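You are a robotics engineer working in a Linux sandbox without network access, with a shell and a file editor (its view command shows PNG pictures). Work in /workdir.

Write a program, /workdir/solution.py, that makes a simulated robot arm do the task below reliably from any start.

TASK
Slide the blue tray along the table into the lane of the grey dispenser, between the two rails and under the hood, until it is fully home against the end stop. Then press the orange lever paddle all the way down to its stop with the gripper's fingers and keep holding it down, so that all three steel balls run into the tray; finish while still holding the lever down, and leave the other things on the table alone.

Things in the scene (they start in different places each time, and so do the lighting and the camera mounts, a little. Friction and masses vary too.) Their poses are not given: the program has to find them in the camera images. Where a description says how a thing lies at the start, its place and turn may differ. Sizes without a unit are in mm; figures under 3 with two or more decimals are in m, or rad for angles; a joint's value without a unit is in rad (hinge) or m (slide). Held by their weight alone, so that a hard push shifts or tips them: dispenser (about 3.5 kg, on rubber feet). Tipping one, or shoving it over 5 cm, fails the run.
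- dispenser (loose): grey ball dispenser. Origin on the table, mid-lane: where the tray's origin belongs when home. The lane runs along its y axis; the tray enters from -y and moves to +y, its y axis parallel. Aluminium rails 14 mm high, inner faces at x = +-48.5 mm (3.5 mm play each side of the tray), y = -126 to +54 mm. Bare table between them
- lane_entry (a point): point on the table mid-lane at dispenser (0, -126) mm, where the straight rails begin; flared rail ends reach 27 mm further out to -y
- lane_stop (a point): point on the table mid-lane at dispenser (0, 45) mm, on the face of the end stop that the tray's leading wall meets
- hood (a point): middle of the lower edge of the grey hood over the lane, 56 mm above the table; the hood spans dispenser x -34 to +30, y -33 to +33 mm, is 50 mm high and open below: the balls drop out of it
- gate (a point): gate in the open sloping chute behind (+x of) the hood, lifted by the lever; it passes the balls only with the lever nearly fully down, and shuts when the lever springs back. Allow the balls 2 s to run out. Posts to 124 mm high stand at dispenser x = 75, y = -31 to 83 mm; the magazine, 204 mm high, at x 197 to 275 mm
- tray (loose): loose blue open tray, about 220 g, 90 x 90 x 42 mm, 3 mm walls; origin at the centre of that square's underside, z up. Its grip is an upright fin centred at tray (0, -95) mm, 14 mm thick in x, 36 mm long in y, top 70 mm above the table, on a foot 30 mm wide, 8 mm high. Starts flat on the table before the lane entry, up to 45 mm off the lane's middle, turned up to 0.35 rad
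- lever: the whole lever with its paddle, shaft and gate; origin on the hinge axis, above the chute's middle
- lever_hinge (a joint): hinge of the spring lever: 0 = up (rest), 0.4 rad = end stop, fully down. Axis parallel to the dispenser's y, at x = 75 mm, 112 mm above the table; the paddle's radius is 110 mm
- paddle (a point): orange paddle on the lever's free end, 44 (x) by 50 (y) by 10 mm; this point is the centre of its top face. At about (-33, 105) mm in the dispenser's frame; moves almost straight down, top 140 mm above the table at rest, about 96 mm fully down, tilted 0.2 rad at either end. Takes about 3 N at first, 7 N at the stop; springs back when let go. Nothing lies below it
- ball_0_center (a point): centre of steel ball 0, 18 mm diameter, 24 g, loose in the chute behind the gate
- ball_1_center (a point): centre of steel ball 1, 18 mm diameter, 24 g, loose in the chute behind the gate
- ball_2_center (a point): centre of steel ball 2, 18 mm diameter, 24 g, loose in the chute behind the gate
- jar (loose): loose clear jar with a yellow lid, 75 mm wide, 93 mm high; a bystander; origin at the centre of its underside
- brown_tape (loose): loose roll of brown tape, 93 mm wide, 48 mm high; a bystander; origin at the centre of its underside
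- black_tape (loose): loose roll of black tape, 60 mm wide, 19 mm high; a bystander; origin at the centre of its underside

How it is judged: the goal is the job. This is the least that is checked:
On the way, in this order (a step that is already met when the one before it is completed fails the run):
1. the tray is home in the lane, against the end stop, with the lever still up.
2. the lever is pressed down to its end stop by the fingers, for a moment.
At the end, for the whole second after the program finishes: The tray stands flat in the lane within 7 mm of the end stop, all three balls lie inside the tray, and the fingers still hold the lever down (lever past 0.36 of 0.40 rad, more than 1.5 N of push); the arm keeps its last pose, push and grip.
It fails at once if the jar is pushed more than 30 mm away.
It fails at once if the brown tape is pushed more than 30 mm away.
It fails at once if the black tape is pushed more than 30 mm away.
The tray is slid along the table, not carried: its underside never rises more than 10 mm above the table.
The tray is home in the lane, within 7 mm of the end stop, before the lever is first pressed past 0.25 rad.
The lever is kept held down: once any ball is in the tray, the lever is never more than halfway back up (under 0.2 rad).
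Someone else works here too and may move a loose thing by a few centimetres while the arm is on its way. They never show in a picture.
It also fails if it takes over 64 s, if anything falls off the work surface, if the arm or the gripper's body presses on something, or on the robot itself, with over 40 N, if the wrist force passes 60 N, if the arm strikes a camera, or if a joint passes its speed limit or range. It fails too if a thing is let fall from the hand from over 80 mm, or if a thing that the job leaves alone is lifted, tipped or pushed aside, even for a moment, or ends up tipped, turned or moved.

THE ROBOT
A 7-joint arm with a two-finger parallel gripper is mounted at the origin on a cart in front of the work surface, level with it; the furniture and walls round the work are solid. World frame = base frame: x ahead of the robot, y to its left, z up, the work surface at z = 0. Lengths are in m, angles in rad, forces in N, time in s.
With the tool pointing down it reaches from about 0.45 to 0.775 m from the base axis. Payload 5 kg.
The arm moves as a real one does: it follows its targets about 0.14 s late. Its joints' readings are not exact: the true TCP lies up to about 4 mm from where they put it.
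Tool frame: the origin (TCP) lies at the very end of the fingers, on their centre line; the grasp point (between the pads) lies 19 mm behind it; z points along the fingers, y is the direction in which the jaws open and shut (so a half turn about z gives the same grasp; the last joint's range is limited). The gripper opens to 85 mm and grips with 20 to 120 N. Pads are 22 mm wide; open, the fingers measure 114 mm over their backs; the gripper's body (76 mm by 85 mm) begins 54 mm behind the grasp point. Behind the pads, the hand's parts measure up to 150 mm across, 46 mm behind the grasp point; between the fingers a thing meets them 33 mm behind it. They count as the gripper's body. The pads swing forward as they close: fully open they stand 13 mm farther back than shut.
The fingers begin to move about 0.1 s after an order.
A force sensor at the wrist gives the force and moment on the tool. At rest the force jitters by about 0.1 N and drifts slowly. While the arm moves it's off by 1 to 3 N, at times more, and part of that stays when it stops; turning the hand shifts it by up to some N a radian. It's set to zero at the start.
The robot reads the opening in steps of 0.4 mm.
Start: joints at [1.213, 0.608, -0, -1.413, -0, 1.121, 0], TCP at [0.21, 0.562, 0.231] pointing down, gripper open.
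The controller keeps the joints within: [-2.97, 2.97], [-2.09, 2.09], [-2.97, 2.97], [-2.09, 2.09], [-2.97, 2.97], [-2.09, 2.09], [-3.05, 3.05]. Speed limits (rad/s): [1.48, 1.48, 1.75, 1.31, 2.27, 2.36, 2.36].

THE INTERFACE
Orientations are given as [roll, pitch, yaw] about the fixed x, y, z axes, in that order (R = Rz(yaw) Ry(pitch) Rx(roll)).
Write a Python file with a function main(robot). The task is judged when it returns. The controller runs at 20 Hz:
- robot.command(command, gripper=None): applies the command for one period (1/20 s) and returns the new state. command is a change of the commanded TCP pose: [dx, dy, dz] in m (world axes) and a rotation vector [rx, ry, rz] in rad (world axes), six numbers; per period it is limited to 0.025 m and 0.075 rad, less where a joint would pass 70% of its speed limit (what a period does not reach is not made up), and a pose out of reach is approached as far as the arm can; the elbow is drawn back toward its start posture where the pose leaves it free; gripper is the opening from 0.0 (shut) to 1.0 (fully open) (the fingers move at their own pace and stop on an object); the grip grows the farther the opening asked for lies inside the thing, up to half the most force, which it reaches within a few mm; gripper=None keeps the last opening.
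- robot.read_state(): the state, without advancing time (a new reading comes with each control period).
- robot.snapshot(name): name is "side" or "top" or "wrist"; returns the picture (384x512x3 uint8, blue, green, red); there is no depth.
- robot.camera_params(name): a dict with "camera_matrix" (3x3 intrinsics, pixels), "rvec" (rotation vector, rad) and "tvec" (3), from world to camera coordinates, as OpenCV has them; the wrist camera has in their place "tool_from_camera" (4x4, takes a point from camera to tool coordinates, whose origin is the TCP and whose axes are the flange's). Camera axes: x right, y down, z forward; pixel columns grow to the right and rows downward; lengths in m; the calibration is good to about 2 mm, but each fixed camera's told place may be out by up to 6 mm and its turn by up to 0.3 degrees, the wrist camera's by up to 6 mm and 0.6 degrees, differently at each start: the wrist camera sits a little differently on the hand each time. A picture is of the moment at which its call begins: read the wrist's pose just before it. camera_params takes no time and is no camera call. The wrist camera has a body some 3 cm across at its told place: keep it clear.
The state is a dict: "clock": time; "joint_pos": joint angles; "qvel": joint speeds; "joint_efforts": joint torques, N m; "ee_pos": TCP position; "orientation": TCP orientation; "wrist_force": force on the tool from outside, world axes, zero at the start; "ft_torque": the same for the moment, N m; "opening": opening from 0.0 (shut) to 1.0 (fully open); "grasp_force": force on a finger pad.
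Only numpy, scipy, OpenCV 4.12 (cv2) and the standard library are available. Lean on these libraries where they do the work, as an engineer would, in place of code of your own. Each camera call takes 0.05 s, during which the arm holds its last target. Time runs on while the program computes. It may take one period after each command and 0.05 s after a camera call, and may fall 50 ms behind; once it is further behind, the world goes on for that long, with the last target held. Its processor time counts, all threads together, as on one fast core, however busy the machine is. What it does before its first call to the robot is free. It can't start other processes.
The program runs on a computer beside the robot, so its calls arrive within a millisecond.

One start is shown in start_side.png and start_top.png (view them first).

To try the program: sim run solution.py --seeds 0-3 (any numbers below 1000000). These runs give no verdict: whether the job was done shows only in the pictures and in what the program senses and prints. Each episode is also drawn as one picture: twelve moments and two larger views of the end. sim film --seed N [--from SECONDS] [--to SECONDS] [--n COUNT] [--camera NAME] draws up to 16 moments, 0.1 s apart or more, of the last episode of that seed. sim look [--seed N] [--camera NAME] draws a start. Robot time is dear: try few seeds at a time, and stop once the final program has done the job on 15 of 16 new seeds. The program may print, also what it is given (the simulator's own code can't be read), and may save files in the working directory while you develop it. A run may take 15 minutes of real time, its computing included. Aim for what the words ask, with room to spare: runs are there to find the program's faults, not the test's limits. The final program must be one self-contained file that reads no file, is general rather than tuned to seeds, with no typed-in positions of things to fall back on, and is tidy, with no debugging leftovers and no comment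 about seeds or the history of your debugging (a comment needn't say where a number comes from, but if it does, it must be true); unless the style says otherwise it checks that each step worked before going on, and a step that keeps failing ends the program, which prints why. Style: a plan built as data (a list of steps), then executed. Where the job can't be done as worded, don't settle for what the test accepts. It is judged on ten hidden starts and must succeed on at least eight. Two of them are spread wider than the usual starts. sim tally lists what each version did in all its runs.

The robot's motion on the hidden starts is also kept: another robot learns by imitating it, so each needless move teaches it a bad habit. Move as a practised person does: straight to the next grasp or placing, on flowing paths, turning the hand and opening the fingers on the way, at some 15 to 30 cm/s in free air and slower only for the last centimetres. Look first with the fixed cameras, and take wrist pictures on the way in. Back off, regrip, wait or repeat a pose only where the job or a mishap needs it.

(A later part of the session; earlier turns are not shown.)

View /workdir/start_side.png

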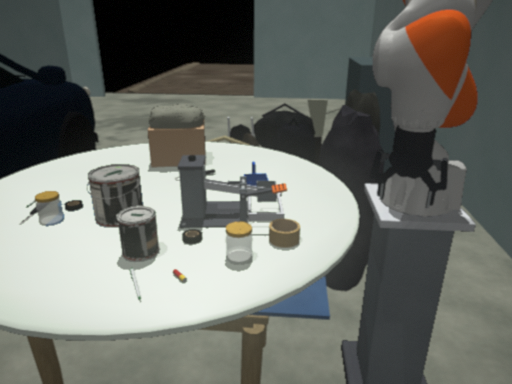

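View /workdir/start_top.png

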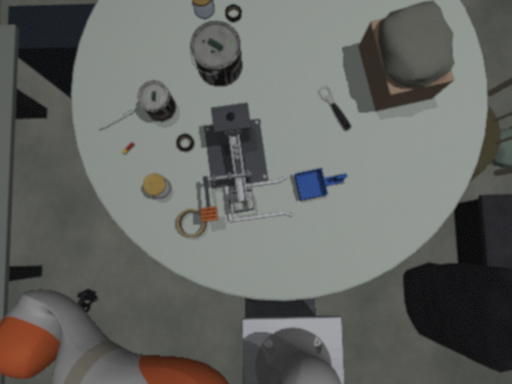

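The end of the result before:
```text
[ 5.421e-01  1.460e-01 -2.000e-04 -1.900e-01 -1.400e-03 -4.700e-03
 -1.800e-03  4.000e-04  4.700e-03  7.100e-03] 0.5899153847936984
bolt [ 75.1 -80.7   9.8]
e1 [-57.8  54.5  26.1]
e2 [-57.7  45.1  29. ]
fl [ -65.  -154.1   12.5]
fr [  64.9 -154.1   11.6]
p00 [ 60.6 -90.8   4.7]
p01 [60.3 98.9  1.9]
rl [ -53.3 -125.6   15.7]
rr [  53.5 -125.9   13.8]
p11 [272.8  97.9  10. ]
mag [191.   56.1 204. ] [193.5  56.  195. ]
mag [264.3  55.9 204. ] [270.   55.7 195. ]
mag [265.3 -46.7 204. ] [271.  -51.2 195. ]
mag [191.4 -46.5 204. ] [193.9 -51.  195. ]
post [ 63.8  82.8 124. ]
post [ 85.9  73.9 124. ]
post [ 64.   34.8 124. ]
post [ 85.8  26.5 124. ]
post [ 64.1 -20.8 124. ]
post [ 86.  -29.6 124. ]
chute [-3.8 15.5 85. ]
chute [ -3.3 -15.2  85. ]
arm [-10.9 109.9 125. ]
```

```bash
cd /workdir; cat > dev/vis.py <<'E'
"""Slide the tray home in the dispenser's lane, then press the lever and hold it down.

Poses are planar: [x, y, z, yaw].  Things are found by fitting the outline of a box model to
the pictures: first to the top camera's, then to wrist pictures taken on the way.
"""
from dataclasses import dataclass
from itertools import product

import cv2
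import numpy as np
from scipy.interpolate import BSpline
from scipy.optimize import least_squares
from scipy.spatial.transform import Rotation

cv2.setNumThreads(1)


# ---------------------------------------------------------------- geometry

def wrap(angle):
    return (angle + np.pi) % (2 * np.pi) - np.pi


def rot_z(yaw):
    c, s = np.cos(yaw), np.sin(yaw)
    return np.array([[c, -s, 0], [s, c, 0], [0, 0, 1]])


def place(pose, points):
    """Points of a thing's frame, in the frame its pose is given in."""
    return np.asarray(points) @ rot_z(pose[3]).T + pose[:3]


def compose(a, b):
    return np.append(place(a, b[:3]), a[3] + b[3])


def relative(a, b):
    """Pose b as seen from pose a."""
    return np.append((b[:3] - a[:3]) @ rot_z(a[3]), wrap(b[3] - a[3]))


def transform(rotation, translation):
    matrix = np.eye(4)
    matrix[:3, :3], matrix[:3, 3] = rotation, np.ravel(translation)
    return matrix


def box(xs, ys, zs):
    """The corners, in m, of a box given by its ranges in mm."""
    return np.array(list(product(xs, ys, zs))) / 1000


def on_lever(corners):
    """From the lever's frame, with the lever up, to the dispenser's."""
    return Rotation.from_euler("y", 0.2).apply(corners) + [0.075, 0, 0.112]


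# A model is a list of (corners, colour); a part without a colour only hides other outlines.
TRAY = [
    (box((-45, 45), (-45, 45), (0, 42)), "blue"),
    (box((-15, 15), (-113, -45), (0, 8)), "blue"),
    (box((-7, 7), (-112, -78), (8, 69)), "blue"),
]
HOOD = box((-34, 30), (-33, 33), (56, 106))
DISPENSER = [
    (HOOD, "dark"),
    (box((60, 273), (-90, 97), (3, 10)), "dark"),                      # base plate
    (box((200, 272), (-50, 50), (10, 182)), "dark"),                   # magazine
    (box((197, 275), (-54, 54), (182, 190)), "dark"),                  # its lid
    (on_lever(box((-132, -88), (80, 130), (-4, 4))), "orange"),        # paddle
    (on_lever(box((-90, 10), (96, 114), (-8, 8))), None),              # lever arm
    (box((64, 86), (-36, 100), (10, 124)), None),                      # posts and shaft
    (box((0, 200), (-16, 16), (65, 115)), None),                       # chute
]
OPEN_FINGERS = [part for side in (-1, 1) for part in (                 # tool frame
    (box((-11, 11), (side * 42.5, side * 49), (-50, -13)), "black"),
    (box((-14, 14), (side * 48, side * 65), (-70, -16)), None),
)]


# ---------------------------------------------------------------- vision

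class View:
    """A picture with its camera's projection and a mask of what hides the scene in it."""

    def __init__(self, image, camera_matrix, camera_from_world):
        self.image = image
        self.matrix = camera_matrix @ camera_from_world[:3]
        self.hidden = np.zeros(image.shape[:2], np.uint8)
        self.channels = {}

    def project(self, points):
        q = points @ self.matrix[:, :3].T + self.matrix[:, 3]
        return q[..., :2] / np.maximum(q[..., 2:], 0.01)

    def back_project(self, pixel, height):
        m = self.matrix
        x, y, w = np.linalg.solve(np.c_[m[:, :2], m[:, 2] * height + m[:, 3]], [*pixel, 1])
        return np.array([x / w, y / w, 0])

    def paint(self, mask, corners):
        pixels = np.round(self.project(corners) * 16).astype(np.int32)
        cv2.fillConvexPoly(mask, cv2.convexHull(pixels), 1, shift=4)

    def hide(self, corners):
        self.paint(self.hidden, corners)

    def channel(self, colour):
        """How much each pixel looks like the colour, from 0 to 1, shadows counting little."""
        if colour not in self.channels:
            b, g, r = cv2.split(self.image.astype(np.float32) + 4)
            if colour == "blue":
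                value = (b - r) / (b + r) / 0.4 - 0.2
            elif colour == "orange":
                value = (r - g) / (r + g) / 0.22 - 0.3
            elif colour == "dark":
                value = cv2.log(0.75 * float(np.percentile(g[::8, ::8], 85)) / g) / 1.1
            else:
                value = (70 - g) / 40
            self.channels[colour] = np.clip(value, 0, 1)
        return self.channels[colour]

    def sample(self, colours, pixels):
        """Each row of pixels, read in that row's colour."""
        values = np.zeros(pixels.shape[:2], np.float32)
        for colour in set(colours):
            rows = colours == colour
            values[rows] = cv2.remap(self.channel(colour), pixels[rows].astype(np.float32), None,
                                     cv2.INTER_LINEAR, borderMode=cv2.BORDER_REPLICATE)
        return values

    def clear(self, mask, pixels):
        """Which pixels lie in the picture and outside the mask."""
        whole = np.round(pixels).astype(int)
        inside = np.clip(whole, 0, np.array(mask.shape[::-1]) - 1)
        return (whole == inside).all(-1) & (mask[inside[..., 1], inside[..., 0]] == 0)


def outline(view, model, pose, spacing):
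    """Points on the model's visible outline, their outward normals in the picture, and colours."""
    covered = view.hidden.copy()
    points, normals, colours = [], [], []
    for corners, colour in model:
        world = place(pose, corners)
        view.paint(covered, world)
        if colour is None:
            continue
        pixels = view.project(world)
        hull = cv2.convexHull(pixels.astype(np.float32), returnPoints=False).ravel()
        for a, b in zip(hull, np.roll(hull, -1)):
            du, dv = pixels[b] - pixels[a]
            length = np.hypot(du, dv)
            count = min(int(length / spacing), 60)
            if count:
                share = 0.06 + 0.88 * (np.arange(count)[:, None] + 0.5) / count
                points.append(corners[a] + share * (corners[b] - corners[a]))
                normals += [(dv / length, -du / length)] * count
                colours += [colour] * count
    points, normals, colours = np.vstack(points), np.array(normals), np.array(colours)
    pixels = view.project(place(pose, points))
    keep = view.clear(covered, pixels + 2 * normals) & view.clear(view.hidden, pixels - 2 * normals)
    return points[keep], normals[keep], colours[keep]


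def search(view, model, guess, reach, turn, spacing):
    """The pose near the guess, on a grid, whose outline has its colours inside and not outside."""
    step = 0.004
    points, normals, colours = outline(view, model, guess, spacing)
    if len(points) < 10:
        return guess
    points, normals, colours = (a[::len(points) // 60 + 1] for a in (points, normals, colours))
    world = place(guess, points)
    margin = 1.2 * np.linalg.norm(view.project(world + [step, 0, 0]) - view.project(world), axis=1)
    margin = (normals * margin[:, None])[:, None].astype(np.float32)
    axis = np.arange(-reach, reach + step / 2, step)
    shifts = np.array(list(product(axis, axis, [0])))
    moved = (shifts @ view.matrix[:, :3].T).astype(np.float32)
    pivot = points.mean(0) * [1, 1, 0]
    best, best_score = guess, -np.inf
    for angle in np.linspace(-turn, turn, 2 * int(turn / 0.06) + 1):
        turned = compose(guess, np.append(pivot - rot_z(angle) @ pivot, angle))
        q = (place(turned, points) @ view.matrix[:, :3].T + view.matrix[:, 3]).astype(np.float32)
        pixels = (q[:, None, :2] + moved[:, :2]) / (q[:, None, 2:] + moved[:, 2:])
        contrast = view.sample(colours, pixels - margin) - view.sample(colours, pixels + margin)
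        scores = contrast.mean(0) - 0.5 * np.linalg.norm(shifts, axis=1) - 0.05 * abs(angle)
        if scores.max() > best_score:
            best, best_score = turned + np.append(shifts[scores.argmax()], 0), scores.max()
    return best


@dataclass
class Fit:
    pose: np.ndarray
    support: float      # the share of the outline that lies on an edge of the picture
    spread: np.ndarray  # the pose's standard deviations


def refine(view, model, pose, spacing, leeway):
    """Pull the outline on to the picture's edges; leeway is how firmly the pose is known."""
    start = pose
    for radius in (9, 5, 3):
        points, normals, colours = outline(view, model, pose, spacing)
        if len(points) < 10:
            return None
        pixels = view.project(place(pose, points))
        offsets = np.arange(-radius - 1, radius + 1.1, 0.5)
        profile = view.sample(colours, pixels[:, None] + offsets[:, None] * normals[:, None])
        drop = np.maximum(profile[:, :-4] - profile[:, 4:], 0)
        offsets = offsets[2:-2]
        peak = (drop * np.exp(-0.5 * (offsets / radius) ** 2)).argmax(1)
        weight = drop ** 2 * (np.abs(offsets - offsets[peak, None]) <= 1.5) + 1e-9
        edges = pixels + normals * np.average(offsets + 0 * weight, 1, weight)[:, None]
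        found = drop[np.arange(len(drop)), peak] > 0.12

        def residuals(p):
            gaps = ((view.project(place(p, points)) - edges) * normals).sum(1)
            return np.concatenate([gaps[found], (p - start) / leeway])

        result = least_squares(residuals, pose, loss="cauchy", f_scale=radius / 4,
                               x_scale=[0.001, 0.001, 0.001, 0.01], ftol=1e-3, max_nfev=8)
        pose = result.x
    information = result.jac.T @ result.jac + np.diag(0.1 / np.square(leeway))
    return Fit(pose, np.sum(np.abs(result.fun[:-4]) < 1.5) / len(points),
               np.sqrt(np.diag(np.linalg.inv(information))))


def locate(view, model, guess, reach=0.048, turn=0.3, spacing=5):
    """Fit a thing that stands on the table near the guess; None if it is not clearly seen."""
    coarse = search(view, model, guess, reach, turn, spacing)
    fit = refine(view, model, coarse, spacing, leeway=[0.02, 0.02, 0.002, 0.2])
    return fit


def blobs(view, colour, height, areas):
    """Where patches of the colour lie, whose area at that height is within the range."""
    mask = cv2.morphologyEx((view.channel(colour) > 0.5).astype(np.uint8), cv2.MORPH_CLOSE,
                            np.ones((3, 3), np.uint8))
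    _, _, stats, centres = cv2.connectedComponentsWithStats(mask)
    for count, centre in zip(stats[1:, cv2.CC_STAT_AREA], centres[1:]):
        if count > 30:
            spot = view.back_project(centre, height)
            pixel_size = np.linalg.norm(view.back_project(centre + [1, 0], height) - spot)
            if areas[0] < count * pixel_size ** 2 < areas[1]:
                yield spot
E
cat > dev/t1.py <<'E'
import sys,pickle,time,glob;sys.path.insert(0,'dev')
from vis import *
np.set_printoptions(precision=4,suppress=True)
def draw(v,model,pose,im=None,f=2):
    if im is None: im=cv2.resize(v.image,None,fx=f,fy=f,interpolation=cv2.INTER_CUBIC)
    p,n,c=outline(v,model,pose,4)
    for u in v.project(place(pose,p)): cv2.circle(im,tuple(np.round(((u+.5)*f-.5)*8).astype(int)),8,(0,0,255),-1,cv2.LINE_AA,3)
    return im
def top(img,p): return View(img,p['camera_matrix'],transform(cv2.Rodrigues(p['rvec'])[0],p['tvec']))
o=pickle.load(open('data/multi0.pkl','rb'))
ims=[]
S=[pickle.load(open(f,'rb')) for f in sorted(glob.glob('data/start*'))]
for d in S[::-1]:
    v=top(d['top'],d['top_p'])
    t=time.process_time()
    A=list(blobs(v,'orange',.14,(.001,.004)));B=list(blobs(v,'blue',.03,(.006,.02)));print(A,B)
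    a,b=A[0],B[-1];yaw=np.arctan2(*(a-b)[1::-1])-np.pi/2-.1
    D=locate(v,DISPENSER,np.append(a-rot_z(yaw)@[-.033,.105,0],yaw),spacing=2);T=locate(v,TRAY,compose(np.append(b,D.pose[3]),np.array([0,.02,0,0])),.024,.7,2)
    print(D,T,relative(D.pose,T.pose),time.process_time()-t,sep='\n')
    ims.append(draw(v,TRAY,T.pose,draw(v,DISPENSER,D.pose,f=4),f=4)[300:1068,600:1624])
    w=View(d['wrist'],d['wrist_p']['camera_matrix'],np.linalg.inv(d['wrist_p']['tool_from_camera']))
    F=refine(w,OPEN_FINGERS,search(w,OPEN_FINGERS,np.zeros(4),.008,0,3),3,[.004,.004,.002,.004]);print('fingers',F)
    ims.append(draw(w,OPEN_FINGERS,F.pose))
cv2.imwrite('b.png',np.vstack([np.hstack(ims[:2]),np.hstack(ims[2:])]));ims=[]
for i in [3,4,5,6,7,9,11,12,14]:
    x=o[i];s=x['state'];W=transform(Rotation.from_euler('xyz',s['orientation']).as_matrix(),s['ee_pos'])
    v=View(x['img'],x['p']['camera_matrix'],np.linalg.inv(W@np.linalg.inv(transform(rot_z(F.pose[3]),F.pose[:3]))@x['p']['tool_from_camera']))
    for sd in(-1,1): v.hide(box((-16,16),(sd*(42.5*s['opening']-2),sd*75),(-80,2))@W[:3,:3].T+W[:3,3])
    im=None
    for m,g in((DISPENSER,D),(TRAY,T)):
        t=time.process_time();f=locate(v,m,g.pose);print(i,len(m),f,round(time.process_time()-t,3))
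        if f: im=draw(v,m,f.pose,im)
    ims.append(im)
cv2.imwrite('a.png',np.vstack([np.hstack([ims[0],ims[1]]),np.hstack([ims[3],ims[6]])]))
E
OMP_NUM_THREADS=1 python3 dev/t1.py
```

View /workdir/a.png

View /workdir/b.png

```text
[array([0.3698, 0.236 , 0.    ])] [array([ 0.4496, -0.1192,  0.    ])]
Fit(pose=array([ 0.4223,  0.1397, -0.0193,  0.1782]), support=np.float64(0.8272251308900523), spread=array([0.0007, 0.0008, 0.0035, 0.0044]))
Fit(pose=array([ 0.4502, -0.1244, -0.1031,  0.1215]), support=np.float64(0.9714285714285714), spread=array([0.0007, 0.0013, 0.006 , 0.0172]))
[-0.0194 -0.2649 -0.0838 -0.0567]
0.08112866699999999
fingers Fit(pose=array([-0.0022, -0.0046, -0.0022, -0.0023]), support=np.float64(0.7777777777777778), spread=array([0.0001, 0.0001, 0.0002, 0.003 ]))
[array([0.5322, 0.252 , 0.    ])] [array([ 0.5277, -0.093 ,  0.    ])]
Fit(pose=array([ 0.548 ,  0.1444, -0.0179, -0.2016]), support=np.float64(0.8351063829787234), spread=array([0.0009, 0.0008, 0.0032, 0.0042]))
Fit(pose=array([ 0.538 , -0.0995, -0.1197, -0.0388]), support=np.float64(0.9722222222222222), spread=array([0.0008, 0.0012, 0.0059, 0.0129]))
[ 0.039  -0.2409 -0.1019  0.1627]
0.076984724
fingers Fit(pose=array([-0.0031,  0.0012, -0.0029, -0.0089]), support=np.float64(0.7959183673469388), spread=array([0.0001, 0.0001, 0.0002, 0.0033]))
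3 8 Fit(pose=array([ 0.5401,  0.1443, -0.0034, -0.1822]), support=np.float64(0.8571428571428571), spread=array([0.0002, 0.0002, 0.0005, 0.0015])) 0.039
3 3 Fit(pose=array([ 0.5389, -0.1393, -0.1197,  0.1712]), support=np.float64(0.17857142857142858), spread=array([0.0033, 0.0189, 0.0019, 0.0615])) 0.032
4 8 Fit(pose=array([ 0.5407,  0.1457, -0.0047, -0.1944]), support=np.float64(0.7176470588235294), spread=array([0.0002, 0.0001, 0.0005, 0.001 ])) 0.046
4 3 Fit(pose=array([ 0.5045, -0.1515, -0.1197, -0.0237]), support=np.float64(0.41509433962264153), spread=array([0.0006, 0.0013, 0.0019, 0.0158])) 0.016
5 8 Fit(pose=array([ 0.5396,  0.1442,  0.0031, -0.1941]), support=np.float64(0.9518072289156626), spread=array([0.0006, 0.0002, 0.0026, 0.0028])) 0.021
5 3 Fit(pose=array([ 0.5128, -0.1132, -0.1091, -0.0088]), support=np.float64(0.4430379746835443), spread=array([0.0006, 0.001 , 0.0024, 0.0115])) 0.019
6 8 Fit(pose=array([ 0.5316,  0.1465, -0.0179, -0.194 ]), support=np.float64(1.0), spread=array([0.0009, 0.0005, 0.0019, 0.0034])) 0.021
6 3 Fit(pose=array([ 0.5145, -0.0958, -0.1193, -0.0246]), support=np.float64(0.36046511627906974), spread=array([0.0004, 0.0004, 0.0022, 0.0104])) 0.021
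7 8 None 0.002
7 3 Fit(pose=array([ 0.5271, -0.0801, -0.0052, -0.0324]), support=np.float64(0.9913793103448276), spread=array([0.0001, 0.0002, 0.0005, 0.002 ])) 0.025
9 8 None 0.002
9 3 Fit(pose=array([ 0.5649, -0.137 , -0.1205, -0.1899]), support=np.float64(0.15), spread=array([0.0007, 0.0012, 0.0022, 0.0077])) 0.023
11 8 Fit(pose=array([ 0.5414,  0.1459, -0.0067, -0.1919]), support=np.float64(0.7156398104265402), spread=array([0.0001, 0.0002, 0.0002, 0.0011])) 0.031
11 3 None 0.001
12 8 Fit(pose=array([ 0.5391,  0.1489, -0.0002, -0.1974]), support=np.float64(0.9357798165137615), spread=array([0.0004, 0.0006, 0.0006, 0.0031])) 0.025
12 3 None 0.001
14 8 Fit(pose=array([ 0.5438,  0.1466,  0.0003, -0.2007]), support=np.float64(0.9770114942528736), spread=array([0.0003, 0.0003, 0.001 , 0.0019])) 0.024
14 3 Fit(pose=array([ 0.5475, -0.0972, -0.1197, -0.0341]), support=np.float64(1.0), spread=array([0.0011, 0.0004, 0.0019, 0.012 ])) 0.011
```

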